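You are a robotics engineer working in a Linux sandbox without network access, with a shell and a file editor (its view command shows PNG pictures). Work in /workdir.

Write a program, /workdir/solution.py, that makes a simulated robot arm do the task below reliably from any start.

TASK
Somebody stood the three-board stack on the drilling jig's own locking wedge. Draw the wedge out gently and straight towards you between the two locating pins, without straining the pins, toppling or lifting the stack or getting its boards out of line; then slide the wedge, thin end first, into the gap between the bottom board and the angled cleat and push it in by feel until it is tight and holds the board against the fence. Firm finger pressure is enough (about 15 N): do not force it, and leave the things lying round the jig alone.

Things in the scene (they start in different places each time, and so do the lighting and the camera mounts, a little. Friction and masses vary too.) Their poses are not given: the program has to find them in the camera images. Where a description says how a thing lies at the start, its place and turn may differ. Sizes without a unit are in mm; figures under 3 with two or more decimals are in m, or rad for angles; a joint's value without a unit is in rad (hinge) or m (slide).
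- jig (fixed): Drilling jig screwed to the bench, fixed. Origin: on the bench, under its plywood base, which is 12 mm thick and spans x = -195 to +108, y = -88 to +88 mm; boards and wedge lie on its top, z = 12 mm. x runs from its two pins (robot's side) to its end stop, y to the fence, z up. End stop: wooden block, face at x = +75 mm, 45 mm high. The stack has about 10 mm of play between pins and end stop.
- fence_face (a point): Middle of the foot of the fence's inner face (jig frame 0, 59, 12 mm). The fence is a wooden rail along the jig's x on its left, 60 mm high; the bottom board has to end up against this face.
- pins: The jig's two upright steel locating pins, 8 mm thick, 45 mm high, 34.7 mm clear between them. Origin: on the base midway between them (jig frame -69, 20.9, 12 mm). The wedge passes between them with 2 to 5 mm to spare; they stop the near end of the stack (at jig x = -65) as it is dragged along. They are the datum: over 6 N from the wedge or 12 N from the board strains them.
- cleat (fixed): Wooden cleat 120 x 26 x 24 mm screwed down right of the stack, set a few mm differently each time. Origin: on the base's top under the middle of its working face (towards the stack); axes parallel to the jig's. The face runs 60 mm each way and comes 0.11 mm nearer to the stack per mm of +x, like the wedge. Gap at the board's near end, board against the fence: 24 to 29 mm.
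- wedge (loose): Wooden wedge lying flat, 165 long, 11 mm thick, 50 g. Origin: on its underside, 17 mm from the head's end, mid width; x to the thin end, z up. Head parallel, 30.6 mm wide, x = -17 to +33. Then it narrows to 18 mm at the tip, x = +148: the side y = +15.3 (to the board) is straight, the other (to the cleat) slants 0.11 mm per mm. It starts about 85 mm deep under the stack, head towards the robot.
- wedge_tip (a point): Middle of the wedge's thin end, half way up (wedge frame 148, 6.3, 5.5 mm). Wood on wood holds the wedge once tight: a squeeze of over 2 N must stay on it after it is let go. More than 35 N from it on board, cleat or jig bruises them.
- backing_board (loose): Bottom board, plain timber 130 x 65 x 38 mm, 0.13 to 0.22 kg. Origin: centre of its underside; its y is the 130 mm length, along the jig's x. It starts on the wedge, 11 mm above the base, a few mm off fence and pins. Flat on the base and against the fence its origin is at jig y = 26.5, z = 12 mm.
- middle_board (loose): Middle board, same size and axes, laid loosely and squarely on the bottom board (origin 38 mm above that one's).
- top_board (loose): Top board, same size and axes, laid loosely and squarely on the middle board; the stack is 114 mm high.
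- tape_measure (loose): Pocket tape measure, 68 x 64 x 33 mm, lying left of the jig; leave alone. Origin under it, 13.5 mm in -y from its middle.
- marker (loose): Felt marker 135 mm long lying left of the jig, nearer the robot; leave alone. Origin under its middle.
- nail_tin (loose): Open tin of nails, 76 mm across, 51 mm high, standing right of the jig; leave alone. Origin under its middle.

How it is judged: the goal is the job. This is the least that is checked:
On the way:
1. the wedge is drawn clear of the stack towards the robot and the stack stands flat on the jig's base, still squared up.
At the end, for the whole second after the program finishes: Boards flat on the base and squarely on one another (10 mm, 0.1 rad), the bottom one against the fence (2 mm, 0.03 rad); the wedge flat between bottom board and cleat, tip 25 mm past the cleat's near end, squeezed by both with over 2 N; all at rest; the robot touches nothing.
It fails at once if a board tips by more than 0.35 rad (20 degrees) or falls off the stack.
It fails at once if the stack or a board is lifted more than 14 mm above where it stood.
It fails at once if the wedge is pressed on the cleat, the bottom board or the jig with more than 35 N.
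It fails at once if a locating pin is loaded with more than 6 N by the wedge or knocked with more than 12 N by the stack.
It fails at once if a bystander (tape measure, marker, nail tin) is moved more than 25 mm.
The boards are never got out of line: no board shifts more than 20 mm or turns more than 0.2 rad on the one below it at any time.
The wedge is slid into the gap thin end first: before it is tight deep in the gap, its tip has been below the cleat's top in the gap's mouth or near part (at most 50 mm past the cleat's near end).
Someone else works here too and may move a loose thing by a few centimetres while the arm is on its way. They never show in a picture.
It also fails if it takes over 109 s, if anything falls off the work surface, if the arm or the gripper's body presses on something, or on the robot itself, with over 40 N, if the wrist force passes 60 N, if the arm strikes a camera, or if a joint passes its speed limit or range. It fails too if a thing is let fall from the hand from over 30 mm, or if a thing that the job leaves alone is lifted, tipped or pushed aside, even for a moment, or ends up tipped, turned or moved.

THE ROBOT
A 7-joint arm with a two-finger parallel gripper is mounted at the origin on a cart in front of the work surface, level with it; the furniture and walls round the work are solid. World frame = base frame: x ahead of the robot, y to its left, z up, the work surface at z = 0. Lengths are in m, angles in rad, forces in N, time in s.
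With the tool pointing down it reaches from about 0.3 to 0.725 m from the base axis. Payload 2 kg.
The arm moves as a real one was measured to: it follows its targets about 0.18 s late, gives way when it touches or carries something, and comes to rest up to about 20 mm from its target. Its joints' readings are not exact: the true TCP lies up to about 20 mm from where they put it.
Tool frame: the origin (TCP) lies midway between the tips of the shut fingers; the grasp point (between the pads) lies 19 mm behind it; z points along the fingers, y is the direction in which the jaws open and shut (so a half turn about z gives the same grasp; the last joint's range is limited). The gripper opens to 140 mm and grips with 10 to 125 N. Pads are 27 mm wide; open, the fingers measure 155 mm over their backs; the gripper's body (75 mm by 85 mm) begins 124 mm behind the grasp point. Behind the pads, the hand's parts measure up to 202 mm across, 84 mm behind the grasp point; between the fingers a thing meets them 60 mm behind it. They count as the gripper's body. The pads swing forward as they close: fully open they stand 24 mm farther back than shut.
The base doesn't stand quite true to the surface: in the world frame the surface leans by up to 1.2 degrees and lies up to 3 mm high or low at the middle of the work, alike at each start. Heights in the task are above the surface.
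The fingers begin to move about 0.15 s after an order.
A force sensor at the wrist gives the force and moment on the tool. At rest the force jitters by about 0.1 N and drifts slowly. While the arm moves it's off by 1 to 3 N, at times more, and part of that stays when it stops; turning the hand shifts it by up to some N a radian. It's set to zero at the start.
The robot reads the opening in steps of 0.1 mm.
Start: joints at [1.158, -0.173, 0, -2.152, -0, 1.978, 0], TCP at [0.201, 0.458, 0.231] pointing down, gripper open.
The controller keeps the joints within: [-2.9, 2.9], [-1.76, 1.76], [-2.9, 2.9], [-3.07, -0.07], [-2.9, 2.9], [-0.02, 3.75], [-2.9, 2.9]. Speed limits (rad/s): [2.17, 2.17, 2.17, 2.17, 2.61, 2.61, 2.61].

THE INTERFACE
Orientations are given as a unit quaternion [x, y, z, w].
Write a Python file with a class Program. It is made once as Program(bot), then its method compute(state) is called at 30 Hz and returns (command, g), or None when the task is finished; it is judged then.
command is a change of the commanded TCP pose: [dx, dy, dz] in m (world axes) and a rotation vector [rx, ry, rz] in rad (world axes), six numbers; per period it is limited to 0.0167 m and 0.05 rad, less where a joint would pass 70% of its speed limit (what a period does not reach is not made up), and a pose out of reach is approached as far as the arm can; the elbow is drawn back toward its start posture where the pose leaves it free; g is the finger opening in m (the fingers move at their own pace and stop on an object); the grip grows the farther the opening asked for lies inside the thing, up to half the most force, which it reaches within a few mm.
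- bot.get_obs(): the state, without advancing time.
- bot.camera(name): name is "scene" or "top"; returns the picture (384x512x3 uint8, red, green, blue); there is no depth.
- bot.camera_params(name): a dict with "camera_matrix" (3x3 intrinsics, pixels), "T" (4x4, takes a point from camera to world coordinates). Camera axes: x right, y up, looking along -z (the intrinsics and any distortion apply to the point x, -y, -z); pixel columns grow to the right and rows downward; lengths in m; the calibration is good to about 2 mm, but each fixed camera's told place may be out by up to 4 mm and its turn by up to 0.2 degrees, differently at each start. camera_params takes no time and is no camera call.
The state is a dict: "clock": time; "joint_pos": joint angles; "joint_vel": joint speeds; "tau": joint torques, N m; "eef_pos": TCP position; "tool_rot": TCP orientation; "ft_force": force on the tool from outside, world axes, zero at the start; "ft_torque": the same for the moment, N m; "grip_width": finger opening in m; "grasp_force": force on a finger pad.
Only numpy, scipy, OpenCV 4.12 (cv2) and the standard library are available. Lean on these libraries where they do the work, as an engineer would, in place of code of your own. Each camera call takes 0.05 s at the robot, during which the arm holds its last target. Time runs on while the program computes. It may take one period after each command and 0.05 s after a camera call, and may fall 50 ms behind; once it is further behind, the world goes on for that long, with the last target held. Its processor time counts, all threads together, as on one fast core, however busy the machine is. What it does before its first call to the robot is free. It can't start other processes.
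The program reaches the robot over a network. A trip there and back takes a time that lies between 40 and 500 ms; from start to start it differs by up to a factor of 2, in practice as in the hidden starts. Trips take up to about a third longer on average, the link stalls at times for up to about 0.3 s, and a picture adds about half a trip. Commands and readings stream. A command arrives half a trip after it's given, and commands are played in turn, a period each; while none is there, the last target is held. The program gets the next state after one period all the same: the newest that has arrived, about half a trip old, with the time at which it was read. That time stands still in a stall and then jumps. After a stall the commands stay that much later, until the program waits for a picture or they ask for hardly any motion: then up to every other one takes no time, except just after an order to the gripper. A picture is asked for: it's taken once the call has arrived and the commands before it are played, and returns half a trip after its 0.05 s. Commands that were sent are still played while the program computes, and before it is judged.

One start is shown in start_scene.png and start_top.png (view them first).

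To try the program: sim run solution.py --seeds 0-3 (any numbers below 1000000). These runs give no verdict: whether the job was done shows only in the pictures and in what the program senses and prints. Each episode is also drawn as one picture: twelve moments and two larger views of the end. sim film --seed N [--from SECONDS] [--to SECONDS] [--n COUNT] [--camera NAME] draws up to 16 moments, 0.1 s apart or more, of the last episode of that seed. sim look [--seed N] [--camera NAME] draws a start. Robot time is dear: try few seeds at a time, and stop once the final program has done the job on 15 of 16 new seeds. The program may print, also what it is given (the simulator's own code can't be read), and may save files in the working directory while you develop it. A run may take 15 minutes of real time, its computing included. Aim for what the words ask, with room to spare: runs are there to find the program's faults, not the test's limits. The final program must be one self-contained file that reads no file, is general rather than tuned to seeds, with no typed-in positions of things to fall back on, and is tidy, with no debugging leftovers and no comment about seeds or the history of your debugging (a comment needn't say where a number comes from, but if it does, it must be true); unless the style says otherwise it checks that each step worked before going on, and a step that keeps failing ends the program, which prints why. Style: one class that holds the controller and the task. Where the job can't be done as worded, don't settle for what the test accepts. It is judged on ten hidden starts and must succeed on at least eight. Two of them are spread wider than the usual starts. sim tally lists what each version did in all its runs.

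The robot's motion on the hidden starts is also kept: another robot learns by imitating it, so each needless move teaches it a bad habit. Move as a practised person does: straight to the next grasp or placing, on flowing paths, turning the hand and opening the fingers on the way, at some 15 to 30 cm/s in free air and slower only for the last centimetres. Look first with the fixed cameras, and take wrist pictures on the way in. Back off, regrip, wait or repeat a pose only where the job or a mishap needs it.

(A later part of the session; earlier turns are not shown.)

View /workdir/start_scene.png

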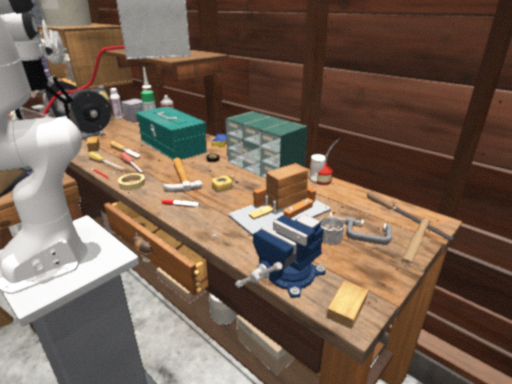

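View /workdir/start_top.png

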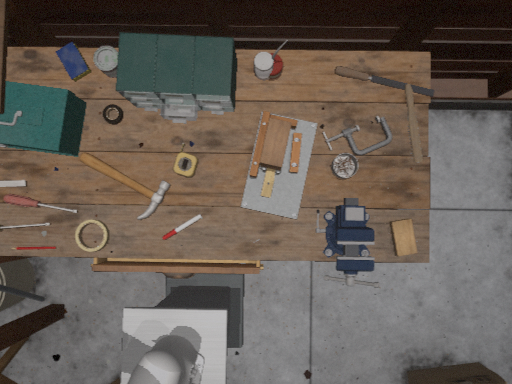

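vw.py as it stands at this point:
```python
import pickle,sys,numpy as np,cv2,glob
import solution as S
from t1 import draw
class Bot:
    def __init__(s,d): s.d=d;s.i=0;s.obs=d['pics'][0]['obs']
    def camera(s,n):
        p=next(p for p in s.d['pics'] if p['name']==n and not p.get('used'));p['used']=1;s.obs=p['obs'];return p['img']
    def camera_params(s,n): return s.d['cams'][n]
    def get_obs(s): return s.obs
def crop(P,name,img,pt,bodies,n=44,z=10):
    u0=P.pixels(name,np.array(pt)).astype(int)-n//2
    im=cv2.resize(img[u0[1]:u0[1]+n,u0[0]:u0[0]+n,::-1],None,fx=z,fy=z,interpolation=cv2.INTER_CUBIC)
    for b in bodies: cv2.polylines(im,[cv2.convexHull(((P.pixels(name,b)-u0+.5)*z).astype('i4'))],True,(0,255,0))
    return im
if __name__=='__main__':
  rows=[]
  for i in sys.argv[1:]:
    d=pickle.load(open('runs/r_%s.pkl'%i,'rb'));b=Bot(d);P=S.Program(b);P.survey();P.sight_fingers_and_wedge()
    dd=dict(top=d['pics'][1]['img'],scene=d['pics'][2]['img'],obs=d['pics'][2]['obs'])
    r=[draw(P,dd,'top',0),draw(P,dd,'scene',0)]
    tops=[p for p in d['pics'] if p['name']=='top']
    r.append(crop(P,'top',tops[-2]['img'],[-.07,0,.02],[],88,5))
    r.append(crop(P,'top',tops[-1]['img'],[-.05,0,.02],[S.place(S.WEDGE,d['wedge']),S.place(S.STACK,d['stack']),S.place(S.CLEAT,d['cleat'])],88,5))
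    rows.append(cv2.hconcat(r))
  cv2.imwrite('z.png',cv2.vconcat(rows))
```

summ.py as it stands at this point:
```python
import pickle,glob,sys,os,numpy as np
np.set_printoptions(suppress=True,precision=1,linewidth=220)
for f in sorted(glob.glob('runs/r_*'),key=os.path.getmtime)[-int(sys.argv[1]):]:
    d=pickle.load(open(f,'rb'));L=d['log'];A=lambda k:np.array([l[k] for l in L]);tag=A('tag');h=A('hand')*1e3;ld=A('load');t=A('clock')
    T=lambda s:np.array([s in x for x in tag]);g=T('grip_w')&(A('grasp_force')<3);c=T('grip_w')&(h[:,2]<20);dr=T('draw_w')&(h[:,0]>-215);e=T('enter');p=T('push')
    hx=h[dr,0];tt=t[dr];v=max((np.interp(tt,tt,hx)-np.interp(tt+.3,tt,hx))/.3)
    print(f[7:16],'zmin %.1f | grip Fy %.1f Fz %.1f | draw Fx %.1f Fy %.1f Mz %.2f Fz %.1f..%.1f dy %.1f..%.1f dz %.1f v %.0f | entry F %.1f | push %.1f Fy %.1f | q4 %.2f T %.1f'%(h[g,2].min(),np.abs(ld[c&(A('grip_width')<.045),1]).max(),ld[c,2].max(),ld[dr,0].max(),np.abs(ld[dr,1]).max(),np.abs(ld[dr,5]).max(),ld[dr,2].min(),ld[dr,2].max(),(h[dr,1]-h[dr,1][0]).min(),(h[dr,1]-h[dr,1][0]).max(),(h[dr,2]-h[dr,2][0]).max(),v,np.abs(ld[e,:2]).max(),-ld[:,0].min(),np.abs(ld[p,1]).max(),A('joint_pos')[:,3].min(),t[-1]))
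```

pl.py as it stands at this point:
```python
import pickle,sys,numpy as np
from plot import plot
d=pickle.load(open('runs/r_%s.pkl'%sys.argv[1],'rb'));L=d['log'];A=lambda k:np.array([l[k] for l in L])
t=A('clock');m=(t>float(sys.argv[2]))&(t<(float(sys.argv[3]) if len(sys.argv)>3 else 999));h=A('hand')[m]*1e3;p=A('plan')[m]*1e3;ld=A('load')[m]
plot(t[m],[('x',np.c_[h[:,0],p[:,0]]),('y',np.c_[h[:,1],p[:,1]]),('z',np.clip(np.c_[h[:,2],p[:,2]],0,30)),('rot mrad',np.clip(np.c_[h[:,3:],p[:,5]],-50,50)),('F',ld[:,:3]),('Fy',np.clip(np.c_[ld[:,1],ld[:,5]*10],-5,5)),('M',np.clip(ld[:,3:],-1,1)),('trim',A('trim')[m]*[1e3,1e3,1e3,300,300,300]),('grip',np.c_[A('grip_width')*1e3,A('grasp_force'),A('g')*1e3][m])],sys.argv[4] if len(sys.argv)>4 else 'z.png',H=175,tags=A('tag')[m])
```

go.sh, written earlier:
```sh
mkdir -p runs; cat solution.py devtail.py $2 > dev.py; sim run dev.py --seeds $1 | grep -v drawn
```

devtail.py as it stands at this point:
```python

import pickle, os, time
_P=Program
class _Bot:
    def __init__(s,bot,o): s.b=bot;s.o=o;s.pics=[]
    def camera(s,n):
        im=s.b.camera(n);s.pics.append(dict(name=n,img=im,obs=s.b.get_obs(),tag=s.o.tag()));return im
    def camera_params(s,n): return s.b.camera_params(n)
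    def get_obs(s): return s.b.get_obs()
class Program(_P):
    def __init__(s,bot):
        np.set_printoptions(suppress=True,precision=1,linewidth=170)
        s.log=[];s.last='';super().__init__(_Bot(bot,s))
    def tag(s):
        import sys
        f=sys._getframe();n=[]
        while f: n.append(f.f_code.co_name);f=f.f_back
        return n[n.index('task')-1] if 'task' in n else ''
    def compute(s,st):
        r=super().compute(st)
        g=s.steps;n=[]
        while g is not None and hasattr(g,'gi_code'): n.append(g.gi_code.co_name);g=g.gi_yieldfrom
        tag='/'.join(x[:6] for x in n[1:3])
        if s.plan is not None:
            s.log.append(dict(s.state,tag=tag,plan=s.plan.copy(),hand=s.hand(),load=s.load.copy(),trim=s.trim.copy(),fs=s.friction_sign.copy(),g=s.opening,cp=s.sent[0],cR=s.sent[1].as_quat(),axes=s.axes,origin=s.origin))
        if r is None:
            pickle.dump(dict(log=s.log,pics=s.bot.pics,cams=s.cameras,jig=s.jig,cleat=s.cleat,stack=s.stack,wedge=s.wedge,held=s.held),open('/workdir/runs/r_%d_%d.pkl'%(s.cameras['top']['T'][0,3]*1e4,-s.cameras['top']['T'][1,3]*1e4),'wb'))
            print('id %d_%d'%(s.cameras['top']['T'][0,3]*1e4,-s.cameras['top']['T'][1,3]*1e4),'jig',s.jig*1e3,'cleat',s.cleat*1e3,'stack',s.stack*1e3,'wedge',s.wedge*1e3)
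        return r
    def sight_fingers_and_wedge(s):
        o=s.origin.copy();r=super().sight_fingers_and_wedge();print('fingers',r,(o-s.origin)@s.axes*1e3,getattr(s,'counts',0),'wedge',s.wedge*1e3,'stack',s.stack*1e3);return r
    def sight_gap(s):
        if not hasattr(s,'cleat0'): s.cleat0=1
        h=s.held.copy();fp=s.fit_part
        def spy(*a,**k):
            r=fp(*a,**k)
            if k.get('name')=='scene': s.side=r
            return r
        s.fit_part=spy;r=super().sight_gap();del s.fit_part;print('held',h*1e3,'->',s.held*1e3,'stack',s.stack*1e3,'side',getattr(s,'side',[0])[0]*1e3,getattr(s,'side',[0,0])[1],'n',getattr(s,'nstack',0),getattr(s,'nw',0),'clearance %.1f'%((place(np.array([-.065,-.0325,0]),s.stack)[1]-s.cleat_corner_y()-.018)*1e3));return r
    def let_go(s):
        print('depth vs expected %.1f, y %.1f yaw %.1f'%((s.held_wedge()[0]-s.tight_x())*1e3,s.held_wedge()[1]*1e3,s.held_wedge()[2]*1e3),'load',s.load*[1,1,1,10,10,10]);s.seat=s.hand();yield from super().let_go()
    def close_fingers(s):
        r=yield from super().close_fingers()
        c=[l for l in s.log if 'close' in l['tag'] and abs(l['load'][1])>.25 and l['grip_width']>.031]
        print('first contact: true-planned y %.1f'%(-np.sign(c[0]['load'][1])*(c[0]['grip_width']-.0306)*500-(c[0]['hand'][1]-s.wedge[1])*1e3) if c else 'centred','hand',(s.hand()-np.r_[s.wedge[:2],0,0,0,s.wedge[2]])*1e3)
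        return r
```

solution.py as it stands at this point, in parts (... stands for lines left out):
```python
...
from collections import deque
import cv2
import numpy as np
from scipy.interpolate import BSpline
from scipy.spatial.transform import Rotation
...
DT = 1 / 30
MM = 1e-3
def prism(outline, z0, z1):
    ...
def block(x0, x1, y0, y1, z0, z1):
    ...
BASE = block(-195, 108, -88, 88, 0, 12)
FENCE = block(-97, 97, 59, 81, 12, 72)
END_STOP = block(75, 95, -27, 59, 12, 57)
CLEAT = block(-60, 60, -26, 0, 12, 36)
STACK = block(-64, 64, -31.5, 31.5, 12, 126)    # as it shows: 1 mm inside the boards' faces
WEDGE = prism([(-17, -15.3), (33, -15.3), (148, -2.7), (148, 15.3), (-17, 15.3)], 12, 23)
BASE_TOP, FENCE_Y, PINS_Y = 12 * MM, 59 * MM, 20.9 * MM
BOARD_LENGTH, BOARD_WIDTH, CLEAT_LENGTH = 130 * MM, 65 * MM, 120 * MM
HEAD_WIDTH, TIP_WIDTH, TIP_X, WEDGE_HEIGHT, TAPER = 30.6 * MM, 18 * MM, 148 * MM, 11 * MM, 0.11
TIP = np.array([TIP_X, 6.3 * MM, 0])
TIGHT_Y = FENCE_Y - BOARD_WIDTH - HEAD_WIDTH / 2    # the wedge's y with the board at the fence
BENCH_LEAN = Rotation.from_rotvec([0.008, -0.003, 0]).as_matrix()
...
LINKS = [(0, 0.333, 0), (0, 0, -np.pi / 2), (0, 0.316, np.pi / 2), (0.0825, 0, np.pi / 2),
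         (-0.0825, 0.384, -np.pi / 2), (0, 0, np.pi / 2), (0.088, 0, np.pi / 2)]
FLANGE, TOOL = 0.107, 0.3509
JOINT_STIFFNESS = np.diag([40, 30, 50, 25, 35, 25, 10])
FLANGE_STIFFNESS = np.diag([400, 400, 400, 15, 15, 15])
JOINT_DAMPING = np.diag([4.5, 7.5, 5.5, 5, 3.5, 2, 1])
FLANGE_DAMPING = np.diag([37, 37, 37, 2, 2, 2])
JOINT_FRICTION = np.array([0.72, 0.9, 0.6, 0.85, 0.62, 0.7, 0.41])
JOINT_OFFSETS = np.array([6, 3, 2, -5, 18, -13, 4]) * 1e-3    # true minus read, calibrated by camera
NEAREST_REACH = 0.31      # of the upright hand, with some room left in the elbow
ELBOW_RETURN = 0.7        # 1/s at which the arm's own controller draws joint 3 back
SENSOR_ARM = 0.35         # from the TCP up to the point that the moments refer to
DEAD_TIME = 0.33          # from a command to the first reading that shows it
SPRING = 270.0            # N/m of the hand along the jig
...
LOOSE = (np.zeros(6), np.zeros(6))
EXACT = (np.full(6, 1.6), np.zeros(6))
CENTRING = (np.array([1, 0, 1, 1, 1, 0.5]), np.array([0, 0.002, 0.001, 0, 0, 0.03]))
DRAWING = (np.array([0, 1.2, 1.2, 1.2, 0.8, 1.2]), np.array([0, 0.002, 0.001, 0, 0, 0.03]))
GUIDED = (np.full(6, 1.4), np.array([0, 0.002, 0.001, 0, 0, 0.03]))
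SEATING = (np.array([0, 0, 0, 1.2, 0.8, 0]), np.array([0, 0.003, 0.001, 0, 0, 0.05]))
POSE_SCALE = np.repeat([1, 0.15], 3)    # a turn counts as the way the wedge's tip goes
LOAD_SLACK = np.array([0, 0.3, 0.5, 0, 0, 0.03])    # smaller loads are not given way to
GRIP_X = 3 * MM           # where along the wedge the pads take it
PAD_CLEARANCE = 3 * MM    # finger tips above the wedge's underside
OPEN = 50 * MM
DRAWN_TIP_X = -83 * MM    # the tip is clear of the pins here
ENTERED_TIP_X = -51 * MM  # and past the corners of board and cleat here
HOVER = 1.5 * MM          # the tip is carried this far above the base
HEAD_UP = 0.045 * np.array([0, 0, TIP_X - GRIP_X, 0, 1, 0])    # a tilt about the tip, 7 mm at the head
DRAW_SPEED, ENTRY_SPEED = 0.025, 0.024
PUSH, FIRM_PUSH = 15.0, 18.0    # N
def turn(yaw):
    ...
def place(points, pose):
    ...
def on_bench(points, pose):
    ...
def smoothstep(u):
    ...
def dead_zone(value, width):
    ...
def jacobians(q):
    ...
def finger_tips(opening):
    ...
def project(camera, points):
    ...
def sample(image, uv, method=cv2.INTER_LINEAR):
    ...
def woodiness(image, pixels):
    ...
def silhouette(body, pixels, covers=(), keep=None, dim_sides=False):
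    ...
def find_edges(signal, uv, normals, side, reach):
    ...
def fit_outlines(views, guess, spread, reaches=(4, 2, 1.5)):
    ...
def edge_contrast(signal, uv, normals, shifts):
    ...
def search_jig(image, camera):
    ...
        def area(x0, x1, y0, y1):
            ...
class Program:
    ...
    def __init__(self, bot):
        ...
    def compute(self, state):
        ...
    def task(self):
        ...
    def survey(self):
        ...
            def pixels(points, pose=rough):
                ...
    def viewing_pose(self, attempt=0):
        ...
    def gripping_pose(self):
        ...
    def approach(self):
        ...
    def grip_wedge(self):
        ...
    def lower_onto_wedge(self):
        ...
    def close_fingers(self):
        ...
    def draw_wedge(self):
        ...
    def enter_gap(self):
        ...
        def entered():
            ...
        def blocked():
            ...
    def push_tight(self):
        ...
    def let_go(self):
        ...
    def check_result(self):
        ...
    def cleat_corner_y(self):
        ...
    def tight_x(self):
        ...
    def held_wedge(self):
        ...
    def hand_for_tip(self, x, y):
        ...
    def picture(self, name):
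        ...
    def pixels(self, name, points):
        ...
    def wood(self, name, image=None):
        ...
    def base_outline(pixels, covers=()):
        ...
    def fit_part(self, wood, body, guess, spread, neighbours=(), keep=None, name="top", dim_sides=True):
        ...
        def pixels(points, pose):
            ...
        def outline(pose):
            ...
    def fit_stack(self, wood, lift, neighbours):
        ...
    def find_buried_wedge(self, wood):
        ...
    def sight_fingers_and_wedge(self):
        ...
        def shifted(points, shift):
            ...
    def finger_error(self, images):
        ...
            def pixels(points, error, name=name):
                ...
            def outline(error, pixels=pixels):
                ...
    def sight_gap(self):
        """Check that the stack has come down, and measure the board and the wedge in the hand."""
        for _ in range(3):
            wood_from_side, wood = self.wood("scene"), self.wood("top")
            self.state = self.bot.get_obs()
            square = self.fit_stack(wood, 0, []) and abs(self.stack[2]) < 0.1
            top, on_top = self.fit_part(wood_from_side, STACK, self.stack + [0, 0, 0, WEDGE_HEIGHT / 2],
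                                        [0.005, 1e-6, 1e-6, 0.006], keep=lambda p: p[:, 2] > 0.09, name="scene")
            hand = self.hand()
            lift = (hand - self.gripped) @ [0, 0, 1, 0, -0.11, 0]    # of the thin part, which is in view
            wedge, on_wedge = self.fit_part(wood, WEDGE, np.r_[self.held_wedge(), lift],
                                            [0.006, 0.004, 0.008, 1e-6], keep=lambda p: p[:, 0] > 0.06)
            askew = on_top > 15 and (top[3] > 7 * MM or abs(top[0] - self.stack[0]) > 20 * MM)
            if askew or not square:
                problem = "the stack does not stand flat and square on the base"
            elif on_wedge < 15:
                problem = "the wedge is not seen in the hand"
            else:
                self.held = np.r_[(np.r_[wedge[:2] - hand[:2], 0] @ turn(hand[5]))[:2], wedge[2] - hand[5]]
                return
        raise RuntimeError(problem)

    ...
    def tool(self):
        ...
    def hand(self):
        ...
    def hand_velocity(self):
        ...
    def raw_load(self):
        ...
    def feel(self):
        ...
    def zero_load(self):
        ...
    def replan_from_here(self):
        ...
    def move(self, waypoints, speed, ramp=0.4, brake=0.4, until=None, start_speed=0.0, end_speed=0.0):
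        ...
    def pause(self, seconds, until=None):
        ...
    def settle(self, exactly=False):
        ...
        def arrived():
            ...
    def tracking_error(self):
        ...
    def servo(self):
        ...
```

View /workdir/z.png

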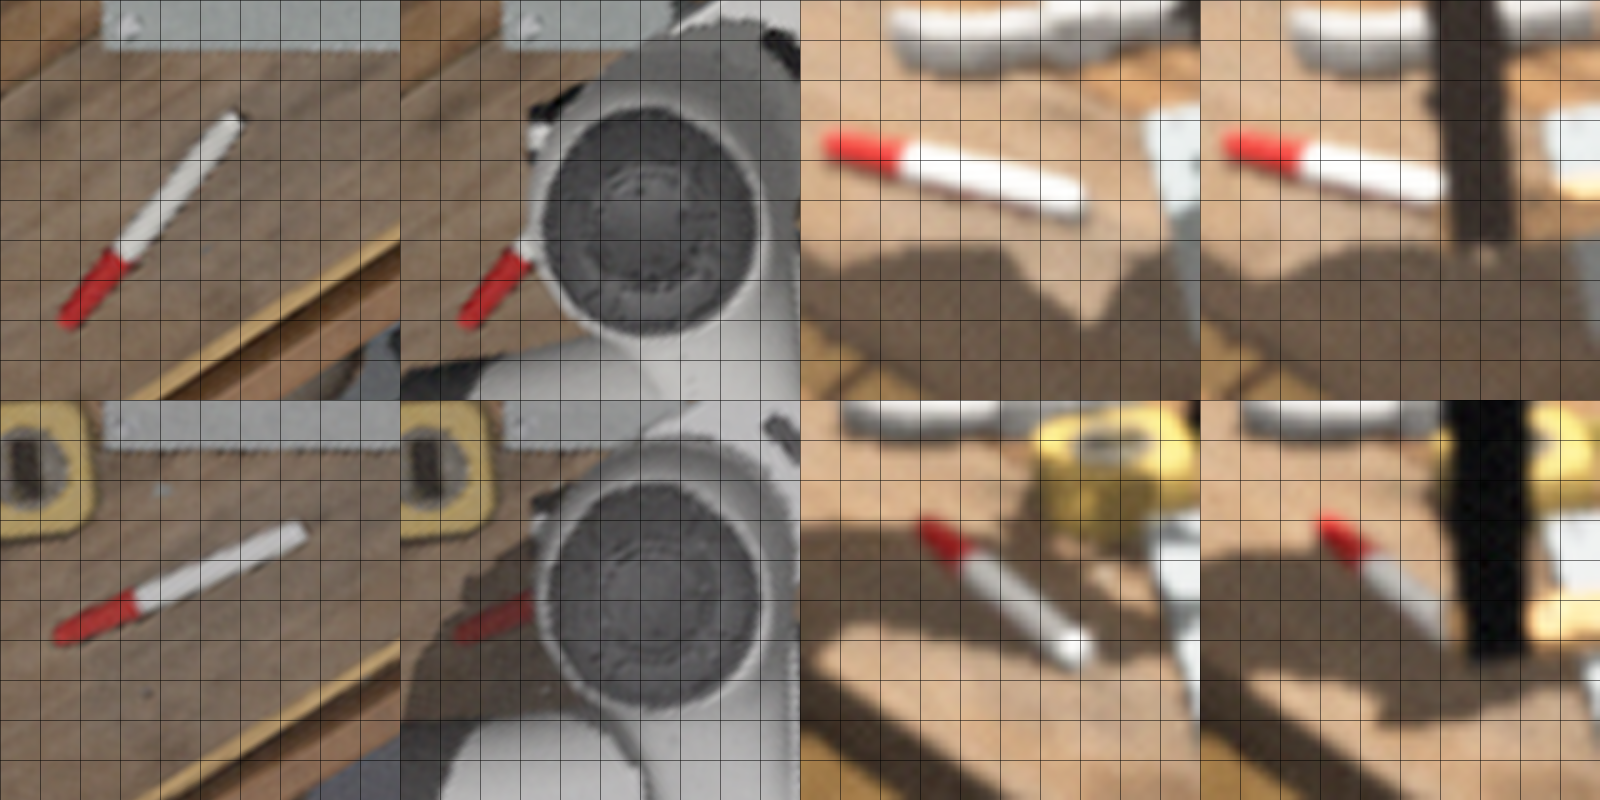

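```bash
cd /workdir; bash go.sh 20,23,25 pull.py; python vw.py $(ls -t runs | head -3 | sed 's/r_//; s/.pkl//') 2>&1 | tail -2; awk 'length>120{print FILENAME": "FNR}' solution.py
```

```text
seed 20: stopped at 27.02 s: the program stopped with an error, or used up its computing time (27.02 s, 0.2 s of it while the program computed)
  peaks (forces smoothed over 0.04 s; joint_speed as a share of its limit): {'wrist_N': 15.11, 'joint_speed': 0.34}
  printed:
    Traceback (most recent call last):
      File "/workdir/dev.py", line 783, in compute
        r=super().compute(st)
      File "/workdir/dev.py", line 281, in compute
        next(self.steps)
        ~~~~^^^^^^^^^^^^
      File "/workdir/dev.py", line 818, in task
        yield from s.settle(s.seat);yield from s.pause(.3)
        ^^^^^^^^^^^^^^^^^^^^^^^^^^^
      File "/workdir/dev.py", line 717, in settle
        yield from self.pause(1.2, until=arrived)
      File "/workdir/dev.py", line 705, in pause
        if until and until():
                     ~~~~~^^
      File "/workdir/dev.py", line 713, in arrived
        if exactly:
           ^^^^^^^
    ValueError: The truth value of an array with more than one element is ambiguous. Use a.any() or a.all()
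    fingers True [-1.  -4.6  3.8] 0 wedge [-124.3   20.2    0.1] stack [ 1.6 21.1  6.9 11. ]
    centred hand [ 2.8  0.2 15.5  2.8 -1.8 -3. ]
    held [-2.8  0.   0. ] -> [-3.7  0.3  2.8] stack [-0.9 22.   2.3 -0. ] side [ 5.7 22.   2.3  0.5] 42 n 0 0 clearance 4.6
    The wedge has stopped under 14 N, +5 mm from the depth that fills the gap.
    depth vs expected 4.6, y -21.6 yaw 0.8 load [-14.    0.5   1.3   1.9  45.4   0.1]
    The wedge is tight and holds the board against the fence.
seed 23: stopped at 26.25 s: the program stopped with an error, or used up its computing time (26.25 s, 0.18 s of it while the program computed)
  peaks (forces smoothed over 0.04 s; joint_speed as a share of its limit): {'wrist_N': 14.68, 'joint_speed': 0.31}
  printed:
    Traceback (most recent call last):
      File "/workdir/dev.py", line 783, in compute
        r=super().compute(st)
      File "/workdir/dev.py", line 281, in compute
        next(self.steps)
        ~~~~^^^^^^^^^^^^
      File "/workdir/dev.py", line 818, in task
        yield from s.settle(s.seat);yield from s.pause(.3)
        ^^^^^^^^^^^^^^^^^^^^^^^^^^^
      File "/workdir/dev.py", line 717, in settle
        yield from self.pause(1.2, until=arrived)
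      File "/workdir/dev.py", line 705, in pause
        if until and until():
                     ~~~~~^^
      File "/workdir/dev.py", line 713, in arrived
        if exactly:
           ^^^^^^^
    ValueError: The truth value of an array with more than one element is ambiguous. Use a.any() or a.all()
    fingers True [-0.2 -0.9  4.7] 0 wedge [-125.3   20.2   -8.4] stack [ 1.  23.5 -1.5 11. ]
    centred hand [ 2.6  0.1 16.   3.2 -1.6 -1.5]
    held [-2.6  0.   0. ] -> [-2.5  1.4  3.3] stack [-0.3 24.4  2.  -0. ] side [ 2.8 24.4  2.   1.8] 45 n 0 0 clearance 4.2
    The wedge has stopped under 14 N, -0 mm from the depth that fills the gap.
    depth vs expected -0.2, y -20.8 yaw -5.4 load [-14.1   0.8   1.2   2.6  48.2  -0.2]
    The wedge is tight and holds the board against the fence.
seed 25: stopped at 26.44 s: the program stopped with an error, or used up its computing time (26.44 s, 0.26 s of it while the program computed)
  peaks (forces smoothed over 0.04 s; joint_speed as a share of its limit): {'wrist_N': 15.42, 'joint_speed': 0.35}
  printed:
    Traceback (most recent call last):
      File "/workdir/dev.py", line 783, in compute
        r=super().compute(st)
      File "/workdir/dev.py", line 281, in compute
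        next(self.steps)
        ~~~~^^^^^^^^^^^^
      File "/workdir/dev.py", line 818, in task
        yield from s.settle(s.seat);yield from s.pause(.3)
        ^^^^^^^^^^^^^^^^^^^^^^^^^^^
      File "/workdir/dev.py", line 717, in settle
        yield from self.pause(1.2, until=arrived)
      File "/workdir/dev.py", line 705, in pause
        if until and until():
                     ~~~~~^^
      File "/workdir/dev.py", line 713, in arrived
        if exactly:
           ^^^^^^^
    ValueError: The truth value of an array with more than one element is ambiguous. Use a.any() or a.all()
    fingers True [-4.2 -2.5  0.6] 0 wedge [-130.5   19.9   11.1] stack [ 1.6 23.6  8.3 11. ]
    centred hand [ 2.7  0.1 15.6  2.5 -0.7 -4.7]
    held [-2.7  0.   0. ] -> [-2.2  0.4 10.8] stack [-1.  23.9 -4.5 -0. ] side [ 0.7 23.9 -4.5  3.3] 30 n 0 0 clearance 6.5
    The wedge has stopped under 14 N, +4 mm from the depth that fills the gap.
    depth vs expected 4.0, y -21.3 yaw -2.4 load [-14.    0.5   0.5   1.8  50.8  -0.4]
    The wedge is tight and holds the board against the fence.
3 run
```

```bash
cd /workdir; sed -i 's/s.settle(s.seat)/s.settle(True)/' pull.py; sed -i 's/top\[3\] > 7 \* MM/top[3] > 8 * MM/' solution.py; sed -i "s/;s.seat=s.hand();/;s.seat=s.hand();print('seat - gripped (z mm, roll, pitch mrad)',(s.seat-s.gripped)[2:5]*1e3);/" devtail.py; bash go.sh 23,25 pull.py | grep -E "seed|seat|pull|wedge"; python summ.py 2
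```

```text
seed 23: ran (30.86 s, 0.11 s of it while the program computed)
    fingers True [-0.2 -0.9  4.7] 0 wedge [-125.3   20.2   -8.4] stack [ 1.  23.5 -1.5 11. ]
    The wedge has stopped under 14 N, -0 mm from the depth that fills the gap.
    seat - gripped (z mm, roll, pitch mrad) [0.6 0.9 8.8]
    The wedge is tight and holds the board against the fence.
    pull-out force 8.0
    id 4446_2644 jig [ 635.7 -285.2 -540.     3.2] cleat [  0.  -23.8 109.4] stack [ 0.1 25.4  0.3 -0. ] wedge [-151.6  -20.8  -13.4]
seed 25: ran (29.27 s, 0.17 s of it while the program computed)
    fingers True [-4.4 -2.4  0.1] 0 wedge [-130.5   19.8   11.6] stack [ 1.9 23.5  7.1 11. ]
    The wedge has stopped under 14 N, +4 mm from the depth that fills the gap.
    seat - gripped (z mm, roll, pitch mrad) [0.6 2.1 7.7]
    The wedge is tight and holds the board against the fence.
    pull-out force 1.6
    id 4434_2549 jig [ 553.6 -299.5 -440.9   -2.3] cleat [ -2.2 -26.2 109.7] stack [-1.  24.  -4.3 -0. ] wedge [-127.9  -21.2    5.5]
4446_2644 zmin 15.8 | grip Fy 0.6 Fz 4.1 | draw Fx 9.5 Fy 0.7 Mz 0.13 Fz -1.8..4.5 dy -1.6..1.9 dz 6.9 v 68 | entry F 0.6 | push 14.7 Fy 1.3 | q4 -2.68 T 29.4
4434_2549 zmin 15.3 | grip Fy 0.3 Fz 3.1 | draw Fx 11.6 Fy 0.6 Mz 0.19 Fz -2.9..5.8 dy -0.3..2.1 dz 5.8 v 68 | entry F 0.7 | push 14.2 Fy 1.4 | q4 -2.82 T 27.8
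```

```bash
cd /workdir; python pl.py 4434_2549 15.5 99 z0.png;python pl.py 4446_2644 16.5 99 z1.png
```

View /workdir/z0.png

View /workdir/z1.png

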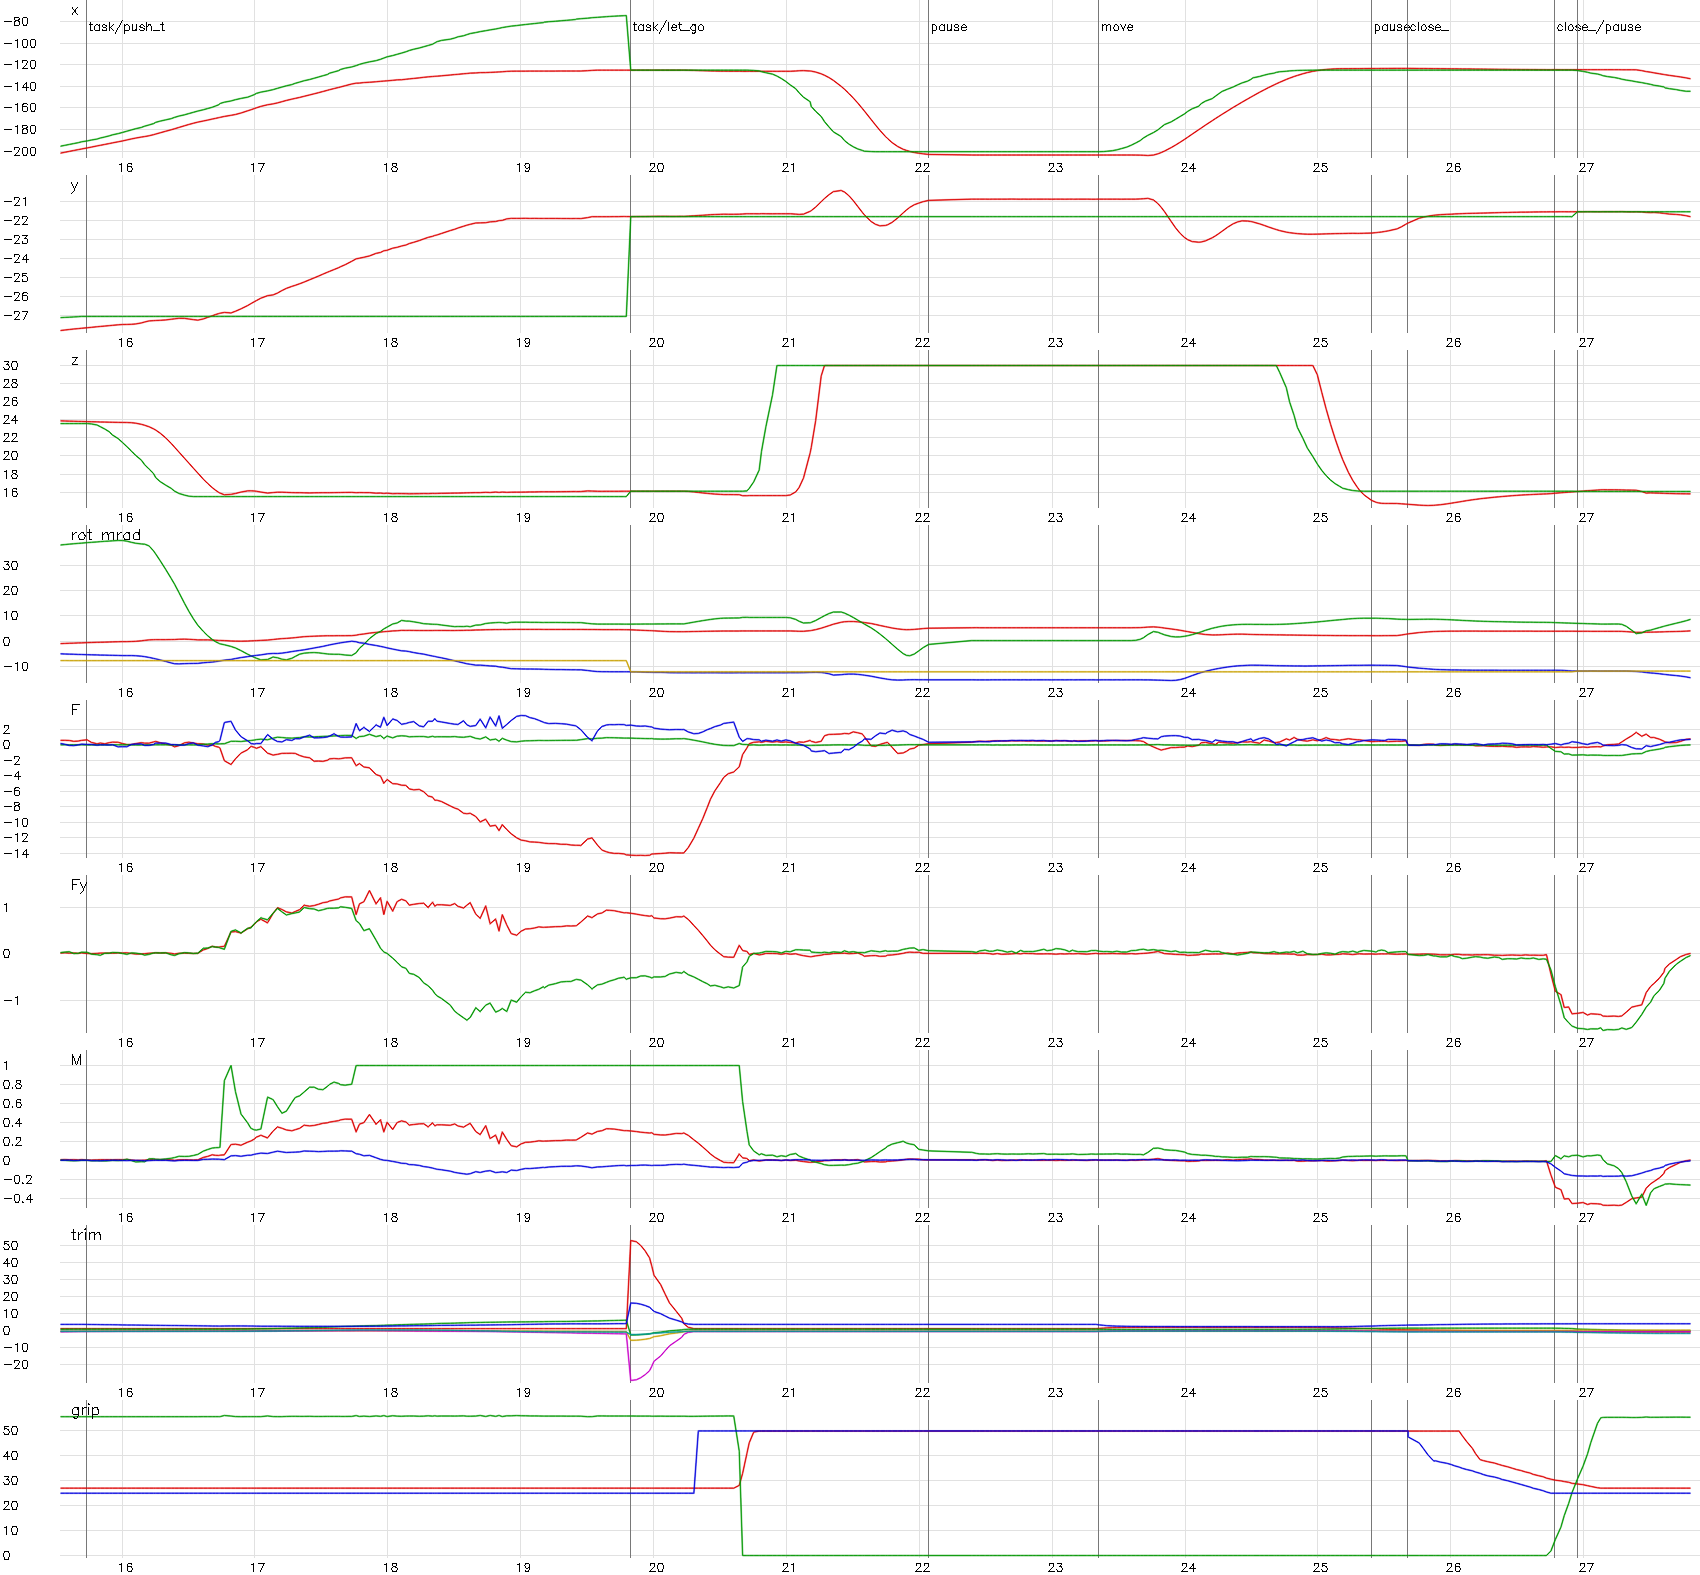

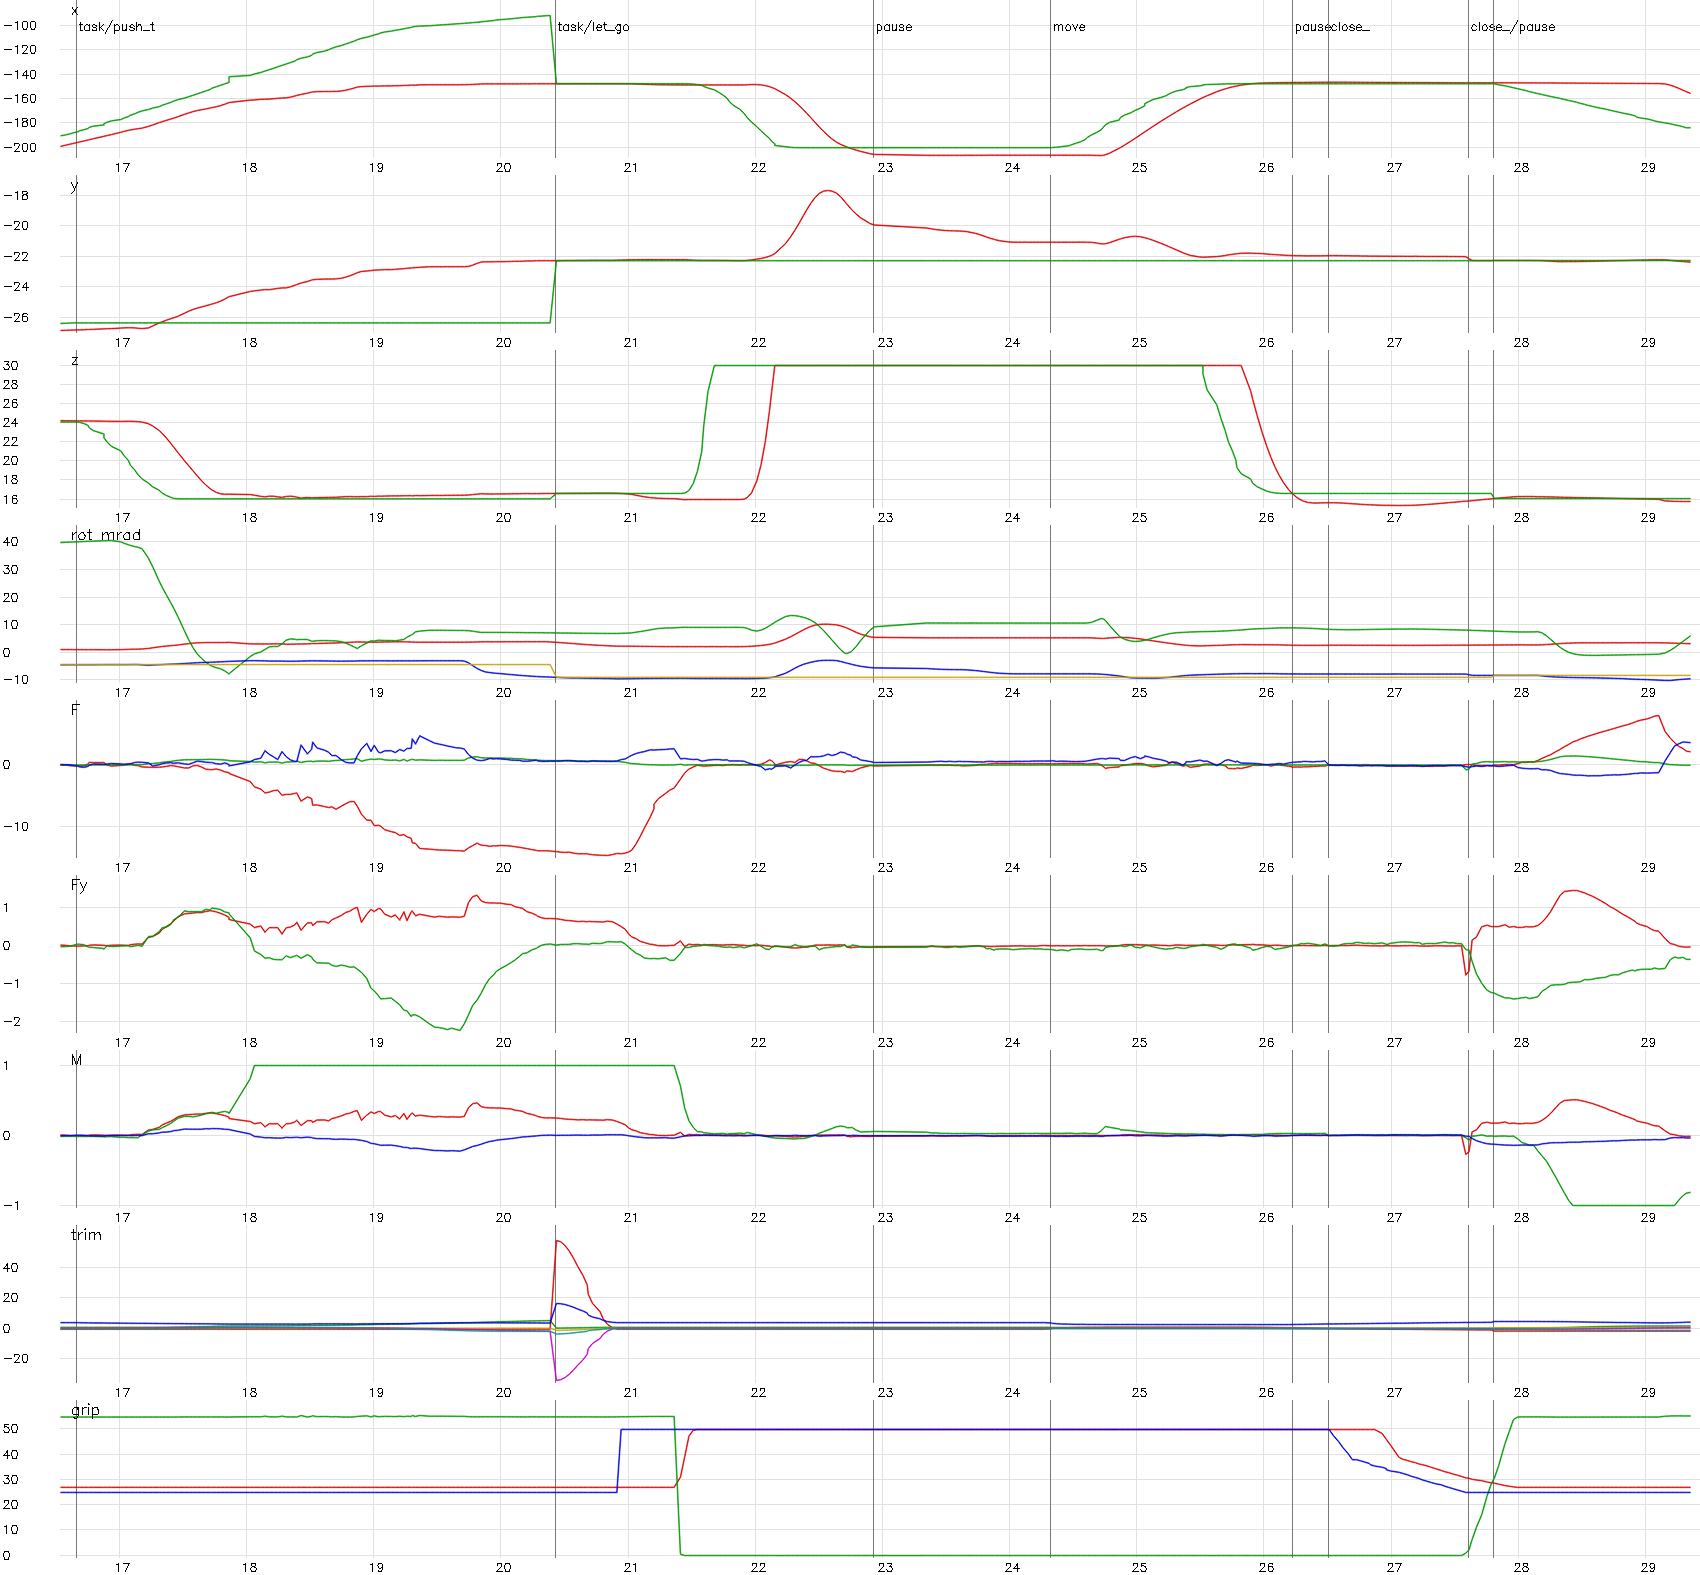

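```bash
cd /workdir; (cat pull.py; echo "PUSH,FIRM_PUSH=22.,23.") > vd.py; bash go.sh 25 vd.py | grep -E "seed|seat|pull|stopped"; cat > fx.py <<'E'
import pickle,glob,os,sys,numpy as np,cv2
fs=sorted(glob.glob('runs/r_*'),key=os.path.getmtime)[-int(sys.argv[1]):];O=[]
for f in fs:
    d=pickle.load(open(f,'rb'));L=[l for l in d['log'] if 'push' in l['tag']]
    im=np.full((300,420,3),255,'u1')
    for k in range(0,25,5):cv2.line(im,(0,270-k*11),(420,270-k*11),(220,220,220))
    for k in range(0,420,50):cv2.line(im,(k,0),(k,300),(220,220,220))
    if L:
        x=np.array([l['hand'][0] for l in L])*1e3;x-=x[-1];ld=np.array([l['load'] for l in L])
        for v,c in ((-ld[:,0],(0,0,220)),(ld[:,1],(0,150,0)),(ld[:,2],(220,0,0)),((ld[:,5]-.1*ld[:,1])*10,(200,0,200))):cv2.polylines(im,[(np.c_[400+x*10,270-v*11]*16).astype('i4')],False,c,1,cv2.LINE_AA,4)
    cv2.putText(im,f[7:16],(5,15),0,.5,(0,0,0));O.append(im)
O+=[O[0]*0]*(-len(O)%4);cv2.imwrite('z.png',cv2.vconcat([cv2.hconcat(O[i:i+4]) for i in range(0,len(O),4)]))
E
python fx.py 16
```

View /workdir/z.png

```text
seed 25: ran (31.51 s, 0.07 s of it while the program computed)
    The wedge has stopped under 21 N, +5 mm from the depth that fills the gap.
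    seat - gripped (z mm, roll, pitch mrad) [0.6 0.2 9.9]
    pull-out force 10.5
```

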